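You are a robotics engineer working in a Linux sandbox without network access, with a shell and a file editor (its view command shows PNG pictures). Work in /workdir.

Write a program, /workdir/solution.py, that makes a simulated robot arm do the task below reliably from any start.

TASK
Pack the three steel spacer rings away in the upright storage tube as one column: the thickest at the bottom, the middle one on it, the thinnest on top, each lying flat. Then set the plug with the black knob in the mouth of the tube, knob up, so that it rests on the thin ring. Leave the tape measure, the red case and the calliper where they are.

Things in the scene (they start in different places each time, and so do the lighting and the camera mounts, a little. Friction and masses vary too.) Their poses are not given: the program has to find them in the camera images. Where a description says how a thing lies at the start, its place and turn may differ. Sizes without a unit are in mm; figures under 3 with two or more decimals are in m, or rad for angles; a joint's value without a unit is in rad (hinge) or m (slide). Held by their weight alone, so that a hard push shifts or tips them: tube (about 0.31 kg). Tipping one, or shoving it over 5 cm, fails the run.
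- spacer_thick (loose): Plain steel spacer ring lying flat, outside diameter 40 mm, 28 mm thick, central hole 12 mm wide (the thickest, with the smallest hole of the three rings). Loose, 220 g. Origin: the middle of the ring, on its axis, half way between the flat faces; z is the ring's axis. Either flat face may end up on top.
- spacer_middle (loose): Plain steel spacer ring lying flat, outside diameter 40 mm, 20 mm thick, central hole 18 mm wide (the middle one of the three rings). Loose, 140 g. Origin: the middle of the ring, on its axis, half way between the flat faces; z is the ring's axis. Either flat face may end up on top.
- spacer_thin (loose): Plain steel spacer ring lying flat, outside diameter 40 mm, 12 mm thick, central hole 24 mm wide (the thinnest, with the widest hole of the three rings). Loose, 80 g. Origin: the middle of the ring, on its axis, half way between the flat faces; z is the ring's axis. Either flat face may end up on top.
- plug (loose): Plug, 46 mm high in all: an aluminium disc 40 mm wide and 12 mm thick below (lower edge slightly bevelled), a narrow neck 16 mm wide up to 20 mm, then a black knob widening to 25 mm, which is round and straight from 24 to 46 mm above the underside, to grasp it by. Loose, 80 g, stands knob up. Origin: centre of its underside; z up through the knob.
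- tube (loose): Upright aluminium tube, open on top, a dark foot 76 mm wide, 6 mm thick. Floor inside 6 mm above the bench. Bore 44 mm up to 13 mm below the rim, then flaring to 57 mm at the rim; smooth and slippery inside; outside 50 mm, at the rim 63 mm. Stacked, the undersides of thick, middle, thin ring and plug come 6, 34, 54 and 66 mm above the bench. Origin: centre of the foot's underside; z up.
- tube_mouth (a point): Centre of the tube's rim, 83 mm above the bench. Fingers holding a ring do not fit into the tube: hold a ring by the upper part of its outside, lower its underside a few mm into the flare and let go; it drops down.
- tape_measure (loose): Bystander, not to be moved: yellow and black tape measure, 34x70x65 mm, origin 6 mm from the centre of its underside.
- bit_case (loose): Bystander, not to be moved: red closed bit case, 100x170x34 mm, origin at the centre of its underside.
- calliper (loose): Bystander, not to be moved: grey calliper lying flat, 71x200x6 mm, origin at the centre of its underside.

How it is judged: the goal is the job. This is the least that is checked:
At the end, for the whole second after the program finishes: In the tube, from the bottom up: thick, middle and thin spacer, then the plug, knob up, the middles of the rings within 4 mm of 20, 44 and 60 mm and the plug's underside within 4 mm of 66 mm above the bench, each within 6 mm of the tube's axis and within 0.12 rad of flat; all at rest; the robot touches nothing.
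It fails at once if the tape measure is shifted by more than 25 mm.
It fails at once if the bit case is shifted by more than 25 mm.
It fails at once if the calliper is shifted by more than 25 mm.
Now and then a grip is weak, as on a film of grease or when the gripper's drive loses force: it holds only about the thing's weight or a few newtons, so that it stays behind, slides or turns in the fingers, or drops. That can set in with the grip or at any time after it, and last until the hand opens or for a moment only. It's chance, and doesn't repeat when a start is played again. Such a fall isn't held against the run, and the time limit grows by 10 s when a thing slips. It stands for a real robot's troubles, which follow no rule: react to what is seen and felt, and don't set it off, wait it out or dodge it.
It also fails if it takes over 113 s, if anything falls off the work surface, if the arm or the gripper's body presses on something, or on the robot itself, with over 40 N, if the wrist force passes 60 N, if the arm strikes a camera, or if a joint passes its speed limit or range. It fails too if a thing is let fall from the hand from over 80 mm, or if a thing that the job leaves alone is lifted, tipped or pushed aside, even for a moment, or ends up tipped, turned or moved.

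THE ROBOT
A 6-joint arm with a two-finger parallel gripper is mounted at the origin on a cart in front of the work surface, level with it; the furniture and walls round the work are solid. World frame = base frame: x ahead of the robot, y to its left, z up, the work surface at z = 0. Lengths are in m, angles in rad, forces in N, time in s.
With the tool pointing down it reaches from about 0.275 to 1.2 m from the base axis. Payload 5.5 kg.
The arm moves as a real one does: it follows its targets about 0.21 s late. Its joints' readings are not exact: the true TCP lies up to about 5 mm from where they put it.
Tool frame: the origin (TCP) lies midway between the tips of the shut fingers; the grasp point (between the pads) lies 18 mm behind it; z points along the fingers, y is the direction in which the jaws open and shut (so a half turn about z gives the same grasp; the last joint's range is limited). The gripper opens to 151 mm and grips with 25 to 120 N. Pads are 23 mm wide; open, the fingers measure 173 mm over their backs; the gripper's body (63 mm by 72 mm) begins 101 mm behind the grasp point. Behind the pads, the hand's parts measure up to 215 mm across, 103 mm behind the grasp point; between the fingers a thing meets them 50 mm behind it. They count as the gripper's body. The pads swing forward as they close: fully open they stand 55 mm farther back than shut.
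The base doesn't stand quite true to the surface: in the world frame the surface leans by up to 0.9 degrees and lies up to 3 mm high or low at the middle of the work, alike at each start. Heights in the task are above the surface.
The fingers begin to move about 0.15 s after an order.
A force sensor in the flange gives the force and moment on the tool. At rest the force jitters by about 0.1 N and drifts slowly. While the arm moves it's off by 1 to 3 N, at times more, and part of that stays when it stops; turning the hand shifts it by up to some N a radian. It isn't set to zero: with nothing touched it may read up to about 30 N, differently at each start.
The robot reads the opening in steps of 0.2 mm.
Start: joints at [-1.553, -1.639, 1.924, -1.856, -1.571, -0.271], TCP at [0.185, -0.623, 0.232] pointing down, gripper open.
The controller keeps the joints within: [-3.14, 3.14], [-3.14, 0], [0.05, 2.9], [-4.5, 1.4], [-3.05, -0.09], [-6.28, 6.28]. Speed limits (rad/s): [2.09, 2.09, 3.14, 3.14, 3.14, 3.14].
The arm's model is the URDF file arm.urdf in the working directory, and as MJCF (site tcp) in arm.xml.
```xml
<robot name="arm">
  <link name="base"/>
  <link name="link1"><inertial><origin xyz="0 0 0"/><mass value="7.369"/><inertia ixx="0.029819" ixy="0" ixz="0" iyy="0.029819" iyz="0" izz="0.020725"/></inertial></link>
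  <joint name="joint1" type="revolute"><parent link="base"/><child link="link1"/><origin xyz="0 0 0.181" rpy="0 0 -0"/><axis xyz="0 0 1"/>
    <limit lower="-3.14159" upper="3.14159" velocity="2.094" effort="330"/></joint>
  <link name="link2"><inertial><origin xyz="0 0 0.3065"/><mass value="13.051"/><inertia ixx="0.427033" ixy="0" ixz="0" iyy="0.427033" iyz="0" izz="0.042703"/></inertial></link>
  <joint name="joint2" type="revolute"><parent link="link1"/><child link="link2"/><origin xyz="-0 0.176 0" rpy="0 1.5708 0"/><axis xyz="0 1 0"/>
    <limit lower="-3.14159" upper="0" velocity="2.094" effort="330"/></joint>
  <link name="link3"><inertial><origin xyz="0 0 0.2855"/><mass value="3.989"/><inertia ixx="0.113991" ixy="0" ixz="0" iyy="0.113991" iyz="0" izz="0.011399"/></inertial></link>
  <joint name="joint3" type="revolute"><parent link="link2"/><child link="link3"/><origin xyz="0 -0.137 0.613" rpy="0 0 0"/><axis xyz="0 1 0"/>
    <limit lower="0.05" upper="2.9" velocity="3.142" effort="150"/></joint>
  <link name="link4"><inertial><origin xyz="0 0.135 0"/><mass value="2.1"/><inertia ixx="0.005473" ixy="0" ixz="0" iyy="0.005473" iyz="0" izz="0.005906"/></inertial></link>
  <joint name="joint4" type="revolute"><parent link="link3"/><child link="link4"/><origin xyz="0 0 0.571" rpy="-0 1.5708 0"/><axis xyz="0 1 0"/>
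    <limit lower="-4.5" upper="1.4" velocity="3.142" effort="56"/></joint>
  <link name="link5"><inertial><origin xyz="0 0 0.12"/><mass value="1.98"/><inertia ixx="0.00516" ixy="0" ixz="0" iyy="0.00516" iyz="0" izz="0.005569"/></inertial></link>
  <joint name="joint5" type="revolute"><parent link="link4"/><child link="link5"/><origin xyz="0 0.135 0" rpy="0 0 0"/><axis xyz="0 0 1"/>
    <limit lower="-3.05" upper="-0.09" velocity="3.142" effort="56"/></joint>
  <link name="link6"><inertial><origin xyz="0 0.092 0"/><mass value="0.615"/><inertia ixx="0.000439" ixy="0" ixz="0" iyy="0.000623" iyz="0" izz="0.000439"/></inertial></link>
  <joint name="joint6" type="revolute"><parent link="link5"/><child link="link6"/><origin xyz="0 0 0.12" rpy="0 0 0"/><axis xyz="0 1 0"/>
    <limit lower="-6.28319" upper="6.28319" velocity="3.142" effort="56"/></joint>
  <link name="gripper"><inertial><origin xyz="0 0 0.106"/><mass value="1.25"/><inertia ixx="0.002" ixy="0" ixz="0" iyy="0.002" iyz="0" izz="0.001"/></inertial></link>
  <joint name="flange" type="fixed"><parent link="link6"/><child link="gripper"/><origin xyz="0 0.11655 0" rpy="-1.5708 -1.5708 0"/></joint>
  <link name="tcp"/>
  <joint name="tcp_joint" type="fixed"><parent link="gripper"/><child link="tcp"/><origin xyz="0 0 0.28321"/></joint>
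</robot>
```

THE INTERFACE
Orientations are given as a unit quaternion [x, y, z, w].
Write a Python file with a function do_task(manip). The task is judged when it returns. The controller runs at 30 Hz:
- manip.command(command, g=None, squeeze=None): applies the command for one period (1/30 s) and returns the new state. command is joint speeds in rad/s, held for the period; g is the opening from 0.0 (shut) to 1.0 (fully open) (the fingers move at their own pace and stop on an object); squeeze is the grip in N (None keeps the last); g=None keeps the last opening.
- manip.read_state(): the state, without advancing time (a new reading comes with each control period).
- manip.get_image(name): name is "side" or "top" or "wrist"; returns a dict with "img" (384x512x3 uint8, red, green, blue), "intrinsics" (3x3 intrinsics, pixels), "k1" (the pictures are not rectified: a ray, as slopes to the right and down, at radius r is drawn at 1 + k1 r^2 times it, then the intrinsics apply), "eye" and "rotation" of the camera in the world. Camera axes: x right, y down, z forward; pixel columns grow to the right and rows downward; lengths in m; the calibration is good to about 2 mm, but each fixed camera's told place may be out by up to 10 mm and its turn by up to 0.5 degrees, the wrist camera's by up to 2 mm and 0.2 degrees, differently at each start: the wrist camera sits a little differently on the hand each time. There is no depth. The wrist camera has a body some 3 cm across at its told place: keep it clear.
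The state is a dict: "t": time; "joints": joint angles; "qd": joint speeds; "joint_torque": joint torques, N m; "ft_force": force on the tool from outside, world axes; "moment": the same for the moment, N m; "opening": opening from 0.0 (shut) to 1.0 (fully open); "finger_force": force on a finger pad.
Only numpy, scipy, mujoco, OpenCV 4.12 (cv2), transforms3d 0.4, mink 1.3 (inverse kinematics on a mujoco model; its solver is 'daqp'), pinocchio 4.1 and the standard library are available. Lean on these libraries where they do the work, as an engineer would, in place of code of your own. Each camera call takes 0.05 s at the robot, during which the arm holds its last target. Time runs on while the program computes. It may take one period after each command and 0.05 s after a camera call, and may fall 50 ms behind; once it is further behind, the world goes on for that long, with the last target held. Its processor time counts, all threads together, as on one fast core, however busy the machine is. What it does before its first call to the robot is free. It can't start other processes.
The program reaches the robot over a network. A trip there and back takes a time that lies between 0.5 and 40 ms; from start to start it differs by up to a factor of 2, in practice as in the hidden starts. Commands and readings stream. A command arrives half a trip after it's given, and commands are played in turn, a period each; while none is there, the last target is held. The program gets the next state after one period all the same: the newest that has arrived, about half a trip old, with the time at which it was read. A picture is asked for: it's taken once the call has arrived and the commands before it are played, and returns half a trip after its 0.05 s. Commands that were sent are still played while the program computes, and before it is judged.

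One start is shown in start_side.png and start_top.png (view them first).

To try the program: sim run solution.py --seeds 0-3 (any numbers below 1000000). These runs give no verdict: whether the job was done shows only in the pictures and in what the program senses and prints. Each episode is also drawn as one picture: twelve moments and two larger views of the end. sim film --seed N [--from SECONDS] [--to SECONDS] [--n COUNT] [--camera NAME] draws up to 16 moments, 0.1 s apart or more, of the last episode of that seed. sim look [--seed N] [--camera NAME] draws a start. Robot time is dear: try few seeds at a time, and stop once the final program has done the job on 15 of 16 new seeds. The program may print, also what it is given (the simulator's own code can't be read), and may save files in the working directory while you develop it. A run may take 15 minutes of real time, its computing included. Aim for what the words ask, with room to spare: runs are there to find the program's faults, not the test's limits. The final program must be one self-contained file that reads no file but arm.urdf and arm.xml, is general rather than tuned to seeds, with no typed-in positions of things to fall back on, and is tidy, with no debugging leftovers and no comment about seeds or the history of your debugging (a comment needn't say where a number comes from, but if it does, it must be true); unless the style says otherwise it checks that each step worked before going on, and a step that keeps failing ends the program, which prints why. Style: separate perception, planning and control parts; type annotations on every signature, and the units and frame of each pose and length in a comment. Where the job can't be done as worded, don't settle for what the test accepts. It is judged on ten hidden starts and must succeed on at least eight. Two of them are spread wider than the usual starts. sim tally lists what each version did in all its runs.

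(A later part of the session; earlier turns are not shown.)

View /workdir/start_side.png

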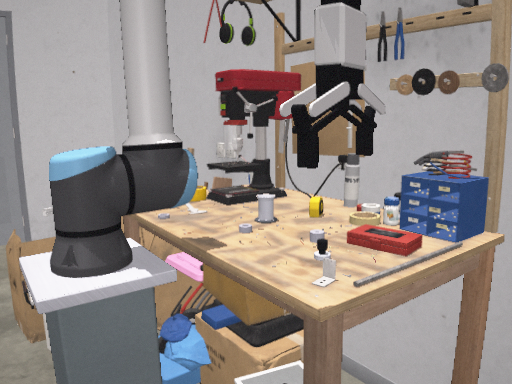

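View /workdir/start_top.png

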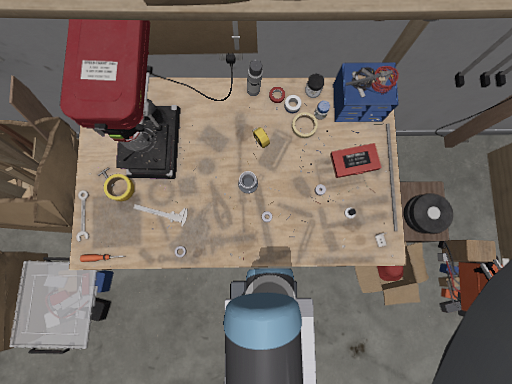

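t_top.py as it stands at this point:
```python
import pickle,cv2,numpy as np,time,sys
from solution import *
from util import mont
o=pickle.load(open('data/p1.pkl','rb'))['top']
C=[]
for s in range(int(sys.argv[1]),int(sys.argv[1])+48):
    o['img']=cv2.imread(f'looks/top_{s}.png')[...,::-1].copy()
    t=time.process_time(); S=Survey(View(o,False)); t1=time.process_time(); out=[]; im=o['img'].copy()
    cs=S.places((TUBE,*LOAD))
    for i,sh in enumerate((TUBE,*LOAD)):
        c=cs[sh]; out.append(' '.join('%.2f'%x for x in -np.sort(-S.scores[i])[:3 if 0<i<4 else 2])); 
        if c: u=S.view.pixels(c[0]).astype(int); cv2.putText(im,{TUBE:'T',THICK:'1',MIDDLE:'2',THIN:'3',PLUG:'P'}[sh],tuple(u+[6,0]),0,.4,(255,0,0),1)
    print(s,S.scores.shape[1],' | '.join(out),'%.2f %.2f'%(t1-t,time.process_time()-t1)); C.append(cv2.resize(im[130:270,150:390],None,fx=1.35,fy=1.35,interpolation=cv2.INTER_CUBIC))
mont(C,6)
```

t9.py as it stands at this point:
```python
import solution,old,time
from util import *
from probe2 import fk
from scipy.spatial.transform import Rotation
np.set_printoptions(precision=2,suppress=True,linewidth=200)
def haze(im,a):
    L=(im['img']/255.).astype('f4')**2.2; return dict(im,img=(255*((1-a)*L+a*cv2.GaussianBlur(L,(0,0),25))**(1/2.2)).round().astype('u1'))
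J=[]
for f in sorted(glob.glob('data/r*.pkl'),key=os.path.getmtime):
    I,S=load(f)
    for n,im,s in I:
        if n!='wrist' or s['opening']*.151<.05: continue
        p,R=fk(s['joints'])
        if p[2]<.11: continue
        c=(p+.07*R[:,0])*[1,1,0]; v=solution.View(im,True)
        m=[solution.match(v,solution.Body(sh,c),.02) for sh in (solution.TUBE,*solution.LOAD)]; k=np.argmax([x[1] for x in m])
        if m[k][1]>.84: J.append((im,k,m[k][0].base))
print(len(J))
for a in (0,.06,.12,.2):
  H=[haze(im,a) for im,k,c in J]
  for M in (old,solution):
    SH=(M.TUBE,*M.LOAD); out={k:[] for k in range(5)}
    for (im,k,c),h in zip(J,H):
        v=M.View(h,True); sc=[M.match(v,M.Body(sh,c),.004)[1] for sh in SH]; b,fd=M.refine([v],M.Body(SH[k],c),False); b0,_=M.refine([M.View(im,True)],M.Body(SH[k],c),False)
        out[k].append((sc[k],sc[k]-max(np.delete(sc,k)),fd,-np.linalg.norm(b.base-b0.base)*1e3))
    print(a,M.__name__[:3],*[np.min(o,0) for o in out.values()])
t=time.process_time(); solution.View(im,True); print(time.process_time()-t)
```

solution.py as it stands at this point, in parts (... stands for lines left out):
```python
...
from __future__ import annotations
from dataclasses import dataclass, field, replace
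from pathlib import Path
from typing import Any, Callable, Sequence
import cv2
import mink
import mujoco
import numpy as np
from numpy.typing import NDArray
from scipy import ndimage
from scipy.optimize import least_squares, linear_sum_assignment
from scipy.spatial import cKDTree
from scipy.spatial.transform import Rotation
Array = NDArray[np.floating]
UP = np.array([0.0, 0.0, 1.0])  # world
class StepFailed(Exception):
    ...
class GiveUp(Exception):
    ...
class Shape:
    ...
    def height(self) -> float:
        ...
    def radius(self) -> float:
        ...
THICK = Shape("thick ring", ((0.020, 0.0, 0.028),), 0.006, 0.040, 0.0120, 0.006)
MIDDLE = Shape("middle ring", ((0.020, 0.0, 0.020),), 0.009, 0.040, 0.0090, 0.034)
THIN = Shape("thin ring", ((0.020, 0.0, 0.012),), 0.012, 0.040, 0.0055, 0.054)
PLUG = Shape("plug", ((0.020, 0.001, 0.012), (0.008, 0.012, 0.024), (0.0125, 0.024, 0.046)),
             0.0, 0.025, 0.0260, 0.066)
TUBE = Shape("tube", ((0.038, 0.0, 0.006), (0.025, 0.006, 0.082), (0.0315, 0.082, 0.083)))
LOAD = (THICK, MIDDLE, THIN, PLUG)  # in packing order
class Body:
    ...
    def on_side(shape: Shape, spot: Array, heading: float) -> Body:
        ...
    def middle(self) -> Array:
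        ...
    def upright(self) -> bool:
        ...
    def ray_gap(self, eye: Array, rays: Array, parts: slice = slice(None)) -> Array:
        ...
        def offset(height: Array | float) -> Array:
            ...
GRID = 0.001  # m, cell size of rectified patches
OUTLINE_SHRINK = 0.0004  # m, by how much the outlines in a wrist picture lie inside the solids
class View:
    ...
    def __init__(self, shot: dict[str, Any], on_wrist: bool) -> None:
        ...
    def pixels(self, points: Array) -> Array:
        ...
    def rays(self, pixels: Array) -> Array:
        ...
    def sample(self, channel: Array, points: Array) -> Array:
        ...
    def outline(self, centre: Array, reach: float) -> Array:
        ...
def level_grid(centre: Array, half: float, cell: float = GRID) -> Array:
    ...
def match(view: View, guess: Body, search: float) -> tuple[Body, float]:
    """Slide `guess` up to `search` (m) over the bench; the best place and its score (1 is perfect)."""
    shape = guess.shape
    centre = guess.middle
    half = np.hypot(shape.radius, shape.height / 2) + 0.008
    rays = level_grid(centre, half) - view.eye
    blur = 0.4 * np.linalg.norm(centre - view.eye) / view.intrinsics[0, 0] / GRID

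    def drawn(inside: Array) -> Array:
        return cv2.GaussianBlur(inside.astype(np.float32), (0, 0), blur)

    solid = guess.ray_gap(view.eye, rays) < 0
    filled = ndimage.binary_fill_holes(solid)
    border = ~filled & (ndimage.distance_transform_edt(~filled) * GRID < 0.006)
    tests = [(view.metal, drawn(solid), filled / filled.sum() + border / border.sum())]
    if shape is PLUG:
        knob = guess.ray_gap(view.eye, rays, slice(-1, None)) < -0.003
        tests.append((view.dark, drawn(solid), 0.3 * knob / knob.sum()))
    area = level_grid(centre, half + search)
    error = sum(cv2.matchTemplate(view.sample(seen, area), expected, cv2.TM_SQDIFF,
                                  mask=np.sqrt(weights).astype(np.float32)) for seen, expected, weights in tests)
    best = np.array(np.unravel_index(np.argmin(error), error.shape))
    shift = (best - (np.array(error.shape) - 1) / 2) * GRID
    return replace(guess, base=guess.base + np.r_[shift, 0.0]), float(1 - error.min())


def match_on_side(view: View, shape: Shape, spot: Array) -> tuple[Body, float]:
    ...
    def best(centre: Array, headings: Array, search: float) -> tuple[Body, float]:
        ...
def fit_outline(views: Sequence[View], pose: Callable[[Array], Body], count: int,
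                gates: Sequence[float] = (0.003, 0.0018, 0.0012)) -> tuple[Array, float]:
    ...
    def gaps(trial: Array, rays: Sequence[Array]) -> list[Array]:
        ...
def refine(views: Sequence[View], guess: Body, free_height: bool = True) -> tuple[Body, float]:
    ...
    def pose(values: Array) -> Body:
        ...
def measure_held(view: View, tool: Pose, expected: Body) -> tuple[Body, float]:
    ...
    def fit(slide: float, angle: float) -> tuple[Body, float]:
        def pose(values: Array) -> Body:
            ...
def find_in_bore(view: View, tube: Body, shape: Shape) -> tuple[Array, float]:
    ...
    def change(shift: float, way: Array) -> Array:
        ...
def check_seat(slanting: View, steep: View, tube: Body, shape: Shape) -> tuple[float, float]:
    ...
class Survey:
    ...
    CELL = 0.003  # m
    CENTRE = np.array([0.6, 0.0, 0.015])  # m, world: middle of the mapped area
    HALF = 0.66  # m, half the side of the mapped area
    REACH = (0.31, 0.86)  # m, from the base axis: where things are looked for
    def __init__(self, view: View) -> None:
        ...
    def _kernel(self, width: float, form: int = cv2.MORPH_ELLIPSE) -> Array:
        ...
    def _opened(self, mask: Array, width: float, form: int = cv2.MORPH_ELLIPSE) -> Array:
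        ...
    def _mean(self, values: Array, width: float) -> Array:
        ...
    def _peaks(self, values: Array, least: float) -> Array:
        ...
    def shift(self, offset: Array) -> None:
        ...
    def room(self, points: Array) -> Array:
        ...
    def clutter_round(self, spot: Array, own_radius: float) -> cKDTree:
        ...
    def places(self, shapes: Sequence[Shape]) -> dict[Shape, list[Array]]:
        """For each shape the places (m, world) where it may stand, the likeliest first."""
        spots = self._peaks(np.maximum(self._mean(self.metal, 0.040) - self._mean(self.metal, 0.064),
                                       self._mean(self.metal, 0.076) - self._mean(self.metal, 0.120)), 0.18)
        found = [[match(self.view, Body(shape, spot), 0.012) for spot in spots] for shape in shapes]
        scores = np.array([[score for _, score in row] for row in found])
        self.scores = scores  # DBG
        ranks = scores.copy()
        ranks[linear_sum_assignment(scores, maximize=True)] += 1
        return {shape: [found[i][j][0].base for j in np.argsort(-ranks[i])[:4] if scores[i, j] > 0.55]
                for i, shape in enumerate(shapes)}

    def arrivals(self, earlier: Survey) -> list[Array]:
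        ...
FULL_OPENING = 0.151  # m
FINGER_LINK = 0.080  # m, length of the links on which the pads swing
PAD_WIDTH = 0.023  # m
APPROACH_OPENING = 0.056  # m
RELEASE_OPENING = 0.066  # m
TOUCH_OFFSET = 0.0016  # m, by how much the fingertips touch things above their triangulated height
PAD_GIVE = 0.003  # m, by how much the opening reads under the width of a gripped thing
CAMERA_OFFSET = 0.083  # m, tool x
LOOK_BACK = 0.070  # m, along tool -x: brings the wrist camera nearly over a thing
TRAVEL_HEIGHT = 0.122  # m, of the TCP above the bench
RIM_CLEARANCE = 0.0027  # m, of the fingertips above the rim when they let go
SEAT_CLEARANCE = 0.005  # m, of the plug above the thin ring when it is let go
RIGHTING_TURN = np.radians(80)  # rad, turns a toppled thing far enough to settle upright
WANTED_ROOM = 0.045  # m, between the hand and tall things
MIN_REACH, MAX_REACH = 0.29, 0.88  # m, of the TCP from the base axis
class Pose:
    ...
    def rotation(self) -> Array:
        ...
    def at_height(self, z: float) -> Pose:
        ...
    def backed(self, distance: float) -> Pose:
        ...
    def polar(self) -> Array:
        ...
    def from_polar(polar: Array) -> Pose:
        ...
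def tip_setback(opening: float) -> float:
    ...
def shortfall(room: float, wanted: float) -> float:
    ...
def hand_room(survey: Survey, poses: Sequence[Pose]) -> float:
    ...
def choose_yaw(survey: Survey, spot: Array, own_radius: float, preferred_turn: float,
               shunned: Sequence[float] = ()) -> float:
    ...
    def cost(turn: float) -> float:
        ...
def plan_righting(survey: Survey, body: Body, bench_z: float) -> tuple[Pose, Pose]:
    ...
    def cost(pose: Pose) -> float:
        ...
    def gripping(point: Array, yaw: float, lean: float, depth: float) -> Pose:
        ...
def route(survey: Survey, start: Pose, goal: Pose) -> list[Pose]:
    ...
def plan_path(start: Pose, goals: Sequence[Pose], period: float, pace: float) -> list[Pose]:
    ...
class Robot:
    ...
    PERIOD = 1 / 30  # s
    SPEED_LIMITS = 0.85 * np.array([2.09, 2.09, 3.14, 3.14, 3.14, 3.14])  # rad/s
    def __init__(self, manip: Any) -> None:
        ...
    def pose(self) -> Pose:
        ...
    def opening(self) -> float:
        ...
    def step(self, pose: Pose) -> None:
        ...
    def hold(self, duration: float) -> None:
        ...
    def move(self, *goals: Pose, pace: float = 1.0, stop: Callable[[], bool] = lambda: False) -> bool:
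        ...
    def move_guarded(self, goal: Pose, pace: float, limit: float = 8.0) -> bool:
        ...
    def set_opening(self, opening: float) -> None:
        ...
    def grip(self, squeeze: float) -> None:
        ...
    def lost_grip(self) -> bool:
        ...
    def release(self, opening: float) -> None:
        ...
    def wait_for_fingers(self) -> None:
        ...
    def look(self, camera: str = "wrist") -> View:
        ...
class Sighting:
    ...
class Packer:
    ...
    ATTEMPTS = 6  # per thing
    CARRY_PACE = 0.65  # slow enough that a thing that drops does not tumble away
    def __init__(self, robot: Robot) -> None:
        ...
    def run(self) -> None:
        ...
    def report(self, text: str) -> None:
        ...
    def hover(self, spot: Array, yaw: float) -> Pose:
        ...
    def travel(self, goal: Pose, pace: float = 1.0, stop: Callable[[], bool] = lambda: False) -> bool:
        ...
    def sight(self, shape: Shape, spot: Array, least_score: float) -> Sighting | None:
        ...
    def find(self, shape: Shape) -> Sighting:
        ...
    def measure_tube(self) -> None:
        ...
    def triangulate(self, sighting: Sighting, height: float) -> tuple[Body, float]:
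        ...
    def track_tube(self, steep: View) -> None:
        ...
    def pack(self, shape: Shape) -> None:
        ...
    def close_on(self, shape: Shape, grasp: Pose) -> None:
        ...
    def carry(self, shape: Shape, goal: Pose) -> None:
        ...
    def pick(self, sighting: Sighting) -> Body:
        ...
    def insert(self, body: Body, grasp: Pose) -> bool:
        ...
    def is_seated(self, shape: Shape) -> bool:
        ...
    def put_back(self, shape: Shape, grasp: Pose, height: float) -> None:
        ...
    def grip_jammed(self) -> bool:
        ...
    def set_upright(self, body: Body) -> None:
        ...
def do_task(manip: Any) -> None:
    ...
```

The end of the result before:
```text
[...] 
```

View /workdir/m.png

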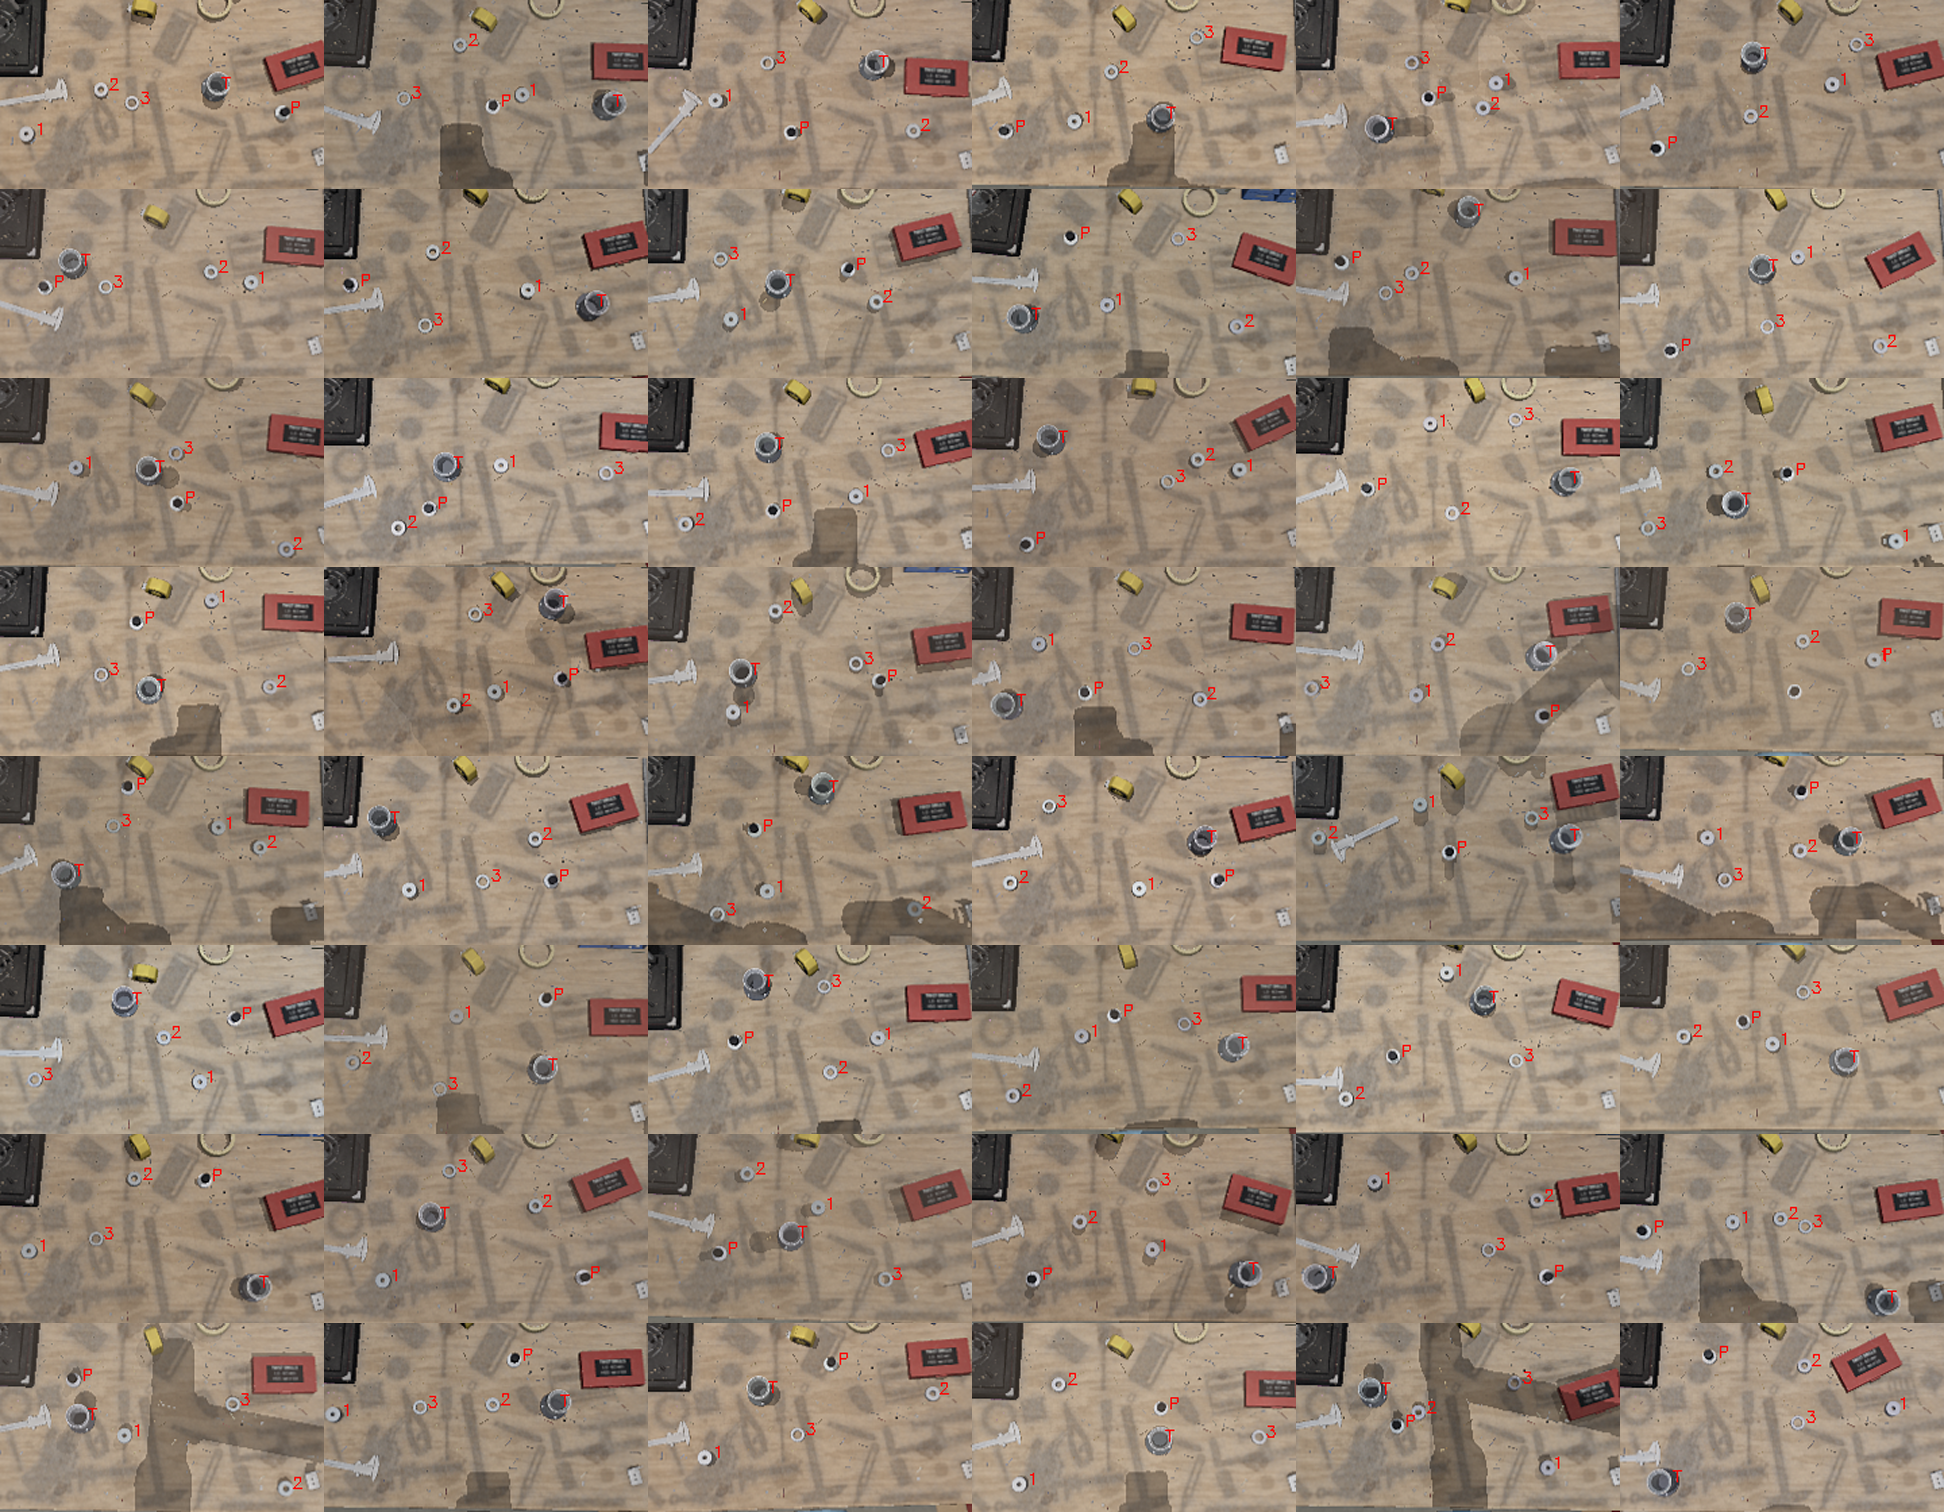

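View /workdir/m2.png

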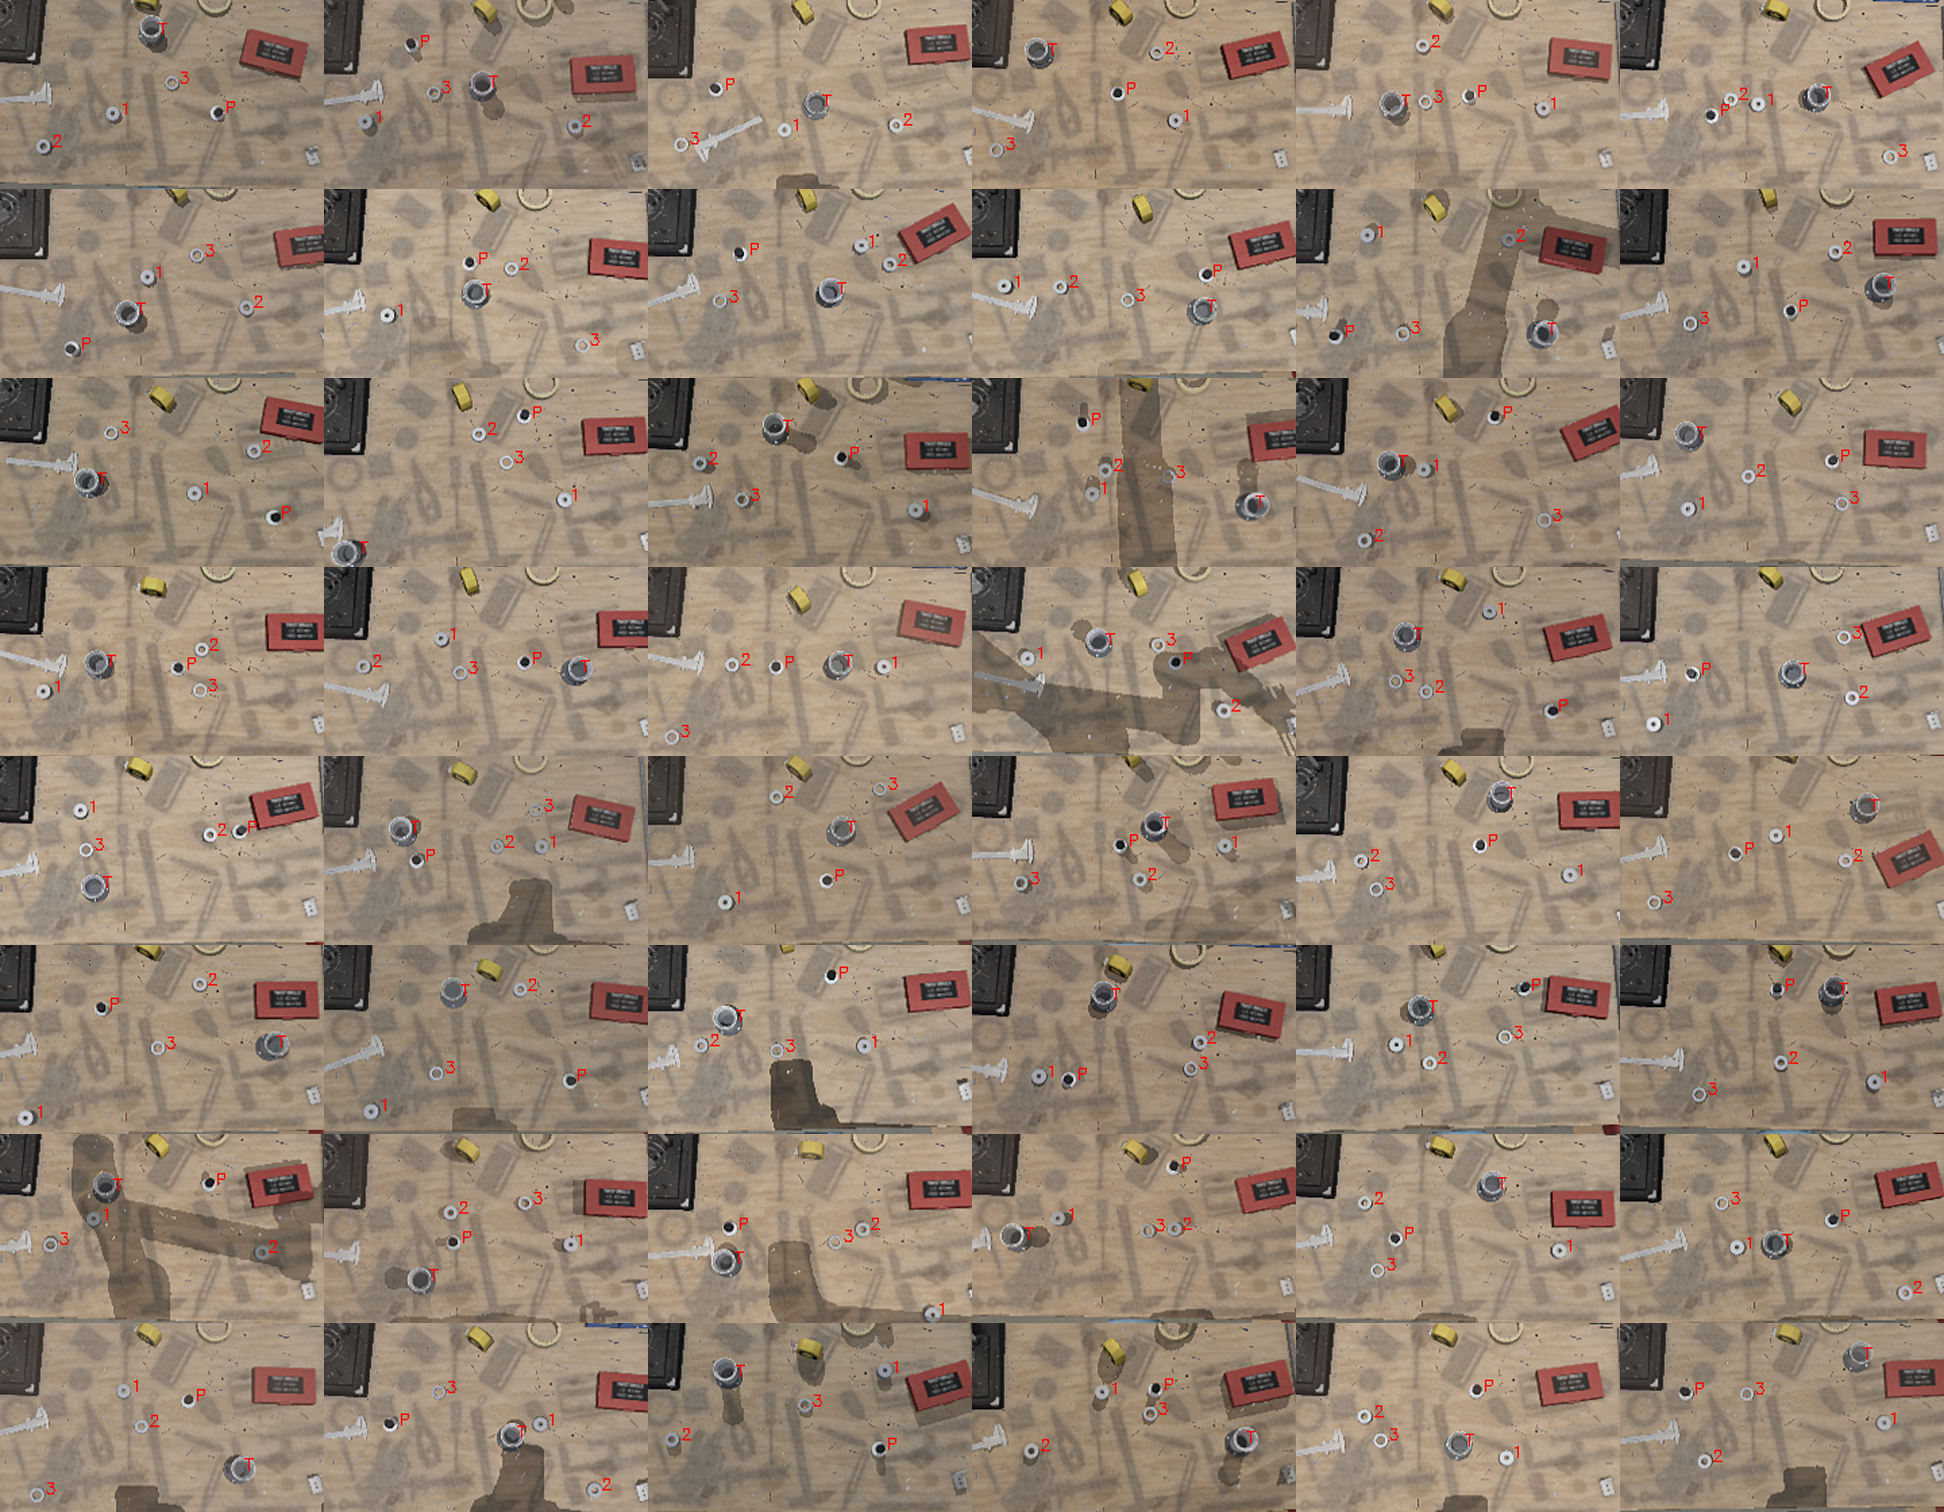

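```bash
cd /workdir; python - <<'E'
s=open('solution.py').read()
a=s.index("    tests = [(view.metal"); b=s.index("    area = level_grid(centre, half + search)")
s=s[:a]+'''    weights = filled / filled.sum() + border / border.sum()
    tests = [(view.metal, drawn(solid), weights)]
    if shape is PLUG:  # the knob must be dark; its hue counts for less, as glare easily spoils it
        knob_gap = guess.ray_gap(view.eye, rays, slice(-1, None))
        weights[knob_gap < 0] *= 0.3
        core = knob_gap < -0.003
        tests.append((view.dark, drawn(solid), 0.3 * core / core.sum()))
'''+s[b:]
s=s.replace("""                                  mask=np.sqrt(weights).astype(np.float32)) for seen, expected, weights in tests)""","""                                  mask=np.sqrt(weight).astype(np.float32)) for seen, expected, weight in tests)""")
s=s.replace("if scores[i, j] > 0.55]","if scores[i, j] > 0.5]")
open('solution.py','w').write(s)
E
sed -i 's/for M in (old,solution)/for M in (solution,)/' t9.py; python t9.py; for k in 0 48 96; do python t_top.py $k | awk '$(NF-3)-$(NF-2)<.17 || $3-$4<.17'; done
echo "{'middle ring':(0.017,),'thin ring':(0.017,)}" > plan.txt; sim run inj.py --seeds 71 | cut -c1-330 | grep -v "DBG tube moved \[ *-\?0\.[0-9]* *-\?0\."
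```

```text
86
0 sol [ 0.93  0.93  0.87 -0.  ] [ 0.91  0.08  0.9  -0.  ] [ 0.91  0.1   0.91 -0.  ] [ 0.93  0.12  0.82 -0.  ] [ 0.95  0.12  0.75 -0.  ]
0.06 sol [ 0.94  0.94  0.87 -0.05] [ 0.91  0.08  0.88 -0.02] [ 0.91  0.09  0.89 -0.02] [ 0.93  0.12  0.83 -0.03] [ 0.92  0.08  0.75 -0.04]
0.12 sol [ 0.94  0.94  0.87 -0.05] [ 0.91  0.08  0.87 -0.03] [ 0.91  0.09  0.88 -0.04] [ 0.93  0.13  0.82 -0.03] [ 0.84 -0.01  0.78 -0.05]
0.2 sol [ 0.94  0.91  0.87 -0.06] [ 0.91  0.07  0.88 -0.05] [ 0.91  0.08  0.88 -0.08] [ 0.92  0.14  0.82 -0.05] [ 0.74 -0.09  0.82 -0.08]
0.024971829000001833
71 17 0.68 0.59 | 0.85 0.82 0.73 | 0.92 0.90 0.85 | 0.96 0.95 0.91 | 0.76 0.65 0.08 0.41
78 25 0.96 0.69 | 0.97 0.90 0.73 | 0.97 0.92 0.84 | 0.94 0.89 0.77 | 0.83 0.72 0.10 0.66
141 13 0.96 0.64 | 0.97 0.94 0.90 | 0.95 0.91 0.90 | 0.97 0.82 0.75 | 0.98 0.81 0.09 0.32
seed 71: ran (51.92 s, 0.81 s of it while the program computed)
  peaks (forces smoothed over 0.04 s; joint_speed as a share of its limit): {'wrist_N': 11.73, 'joint_speed': 0.58}
  printed:
    rec 30011007
    [  3.8 s] DBG tube yaw 0.21 score 0.95 0.00 True
    [  5.0 s] DBG tube [631.1 133.7  -2.4] 0.88
    [  6.9 s] DBG thick ring yaw -0.44 score 0.97 0.86 True
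    [  8.5 s] DBG thick ring [ 517.4 -248.3   -1.6] 0.80
    [ 13.1 s] DBG held [-0.5 -0.9  3.1] tilt 0.02 0.62 ff 44.5
    [ 15.3 s] DBG release 0.0372 44.5 0.2
    [ 17.9 s] DBG tube moved [0.  1.3 0. ] 0.98 0.88
    [ 17.9 s] DBG seated -0.8 0.87
    [ 17.9 s] thick ring is in place
    [ 19.5 s] DBG middle ring yaw -0.08 score 0.95 0.83 True
    [ 21.1 s] DBG middle ring [569.5 -51.3  -2.1] 0.74
    [ 25.8 s] INJ rim
    [ 28.6 s] DBG tube moved [1.4 0.5 0. ] 0.97 0.88
    [ 28.6 s] DBG seated -6.8 0.12
    [ 31.2 s] DBG seated -12.9 0.12
    [ 35.4 s] middle ring: it is not on its seat in the tube
    [ 35.4 s] middle ring: searching the bench again
    [ 42.9 s] DBG middle ring yaw 0.56 score 0.29 0.40 True
    [ 45.2 s] DBG middle ring yaw -0.69 score 0.59 0.36 False
    [ 47.0 s] DBG middle ring yaw 0.12 score 0.77 0.98 True
    [ 48.8 s] DBG middle ring yaw 0.86 score 0.80 0.96 True
    [ 50.5 s] DBG middle ring yaw 1.26 score 0.37 0.37 False
    Giving up: the middle ring is neither in its place nor to be found on the bench
seed 71 drawn, picture: /workdir/pics/film_18_71.png
1 run
```

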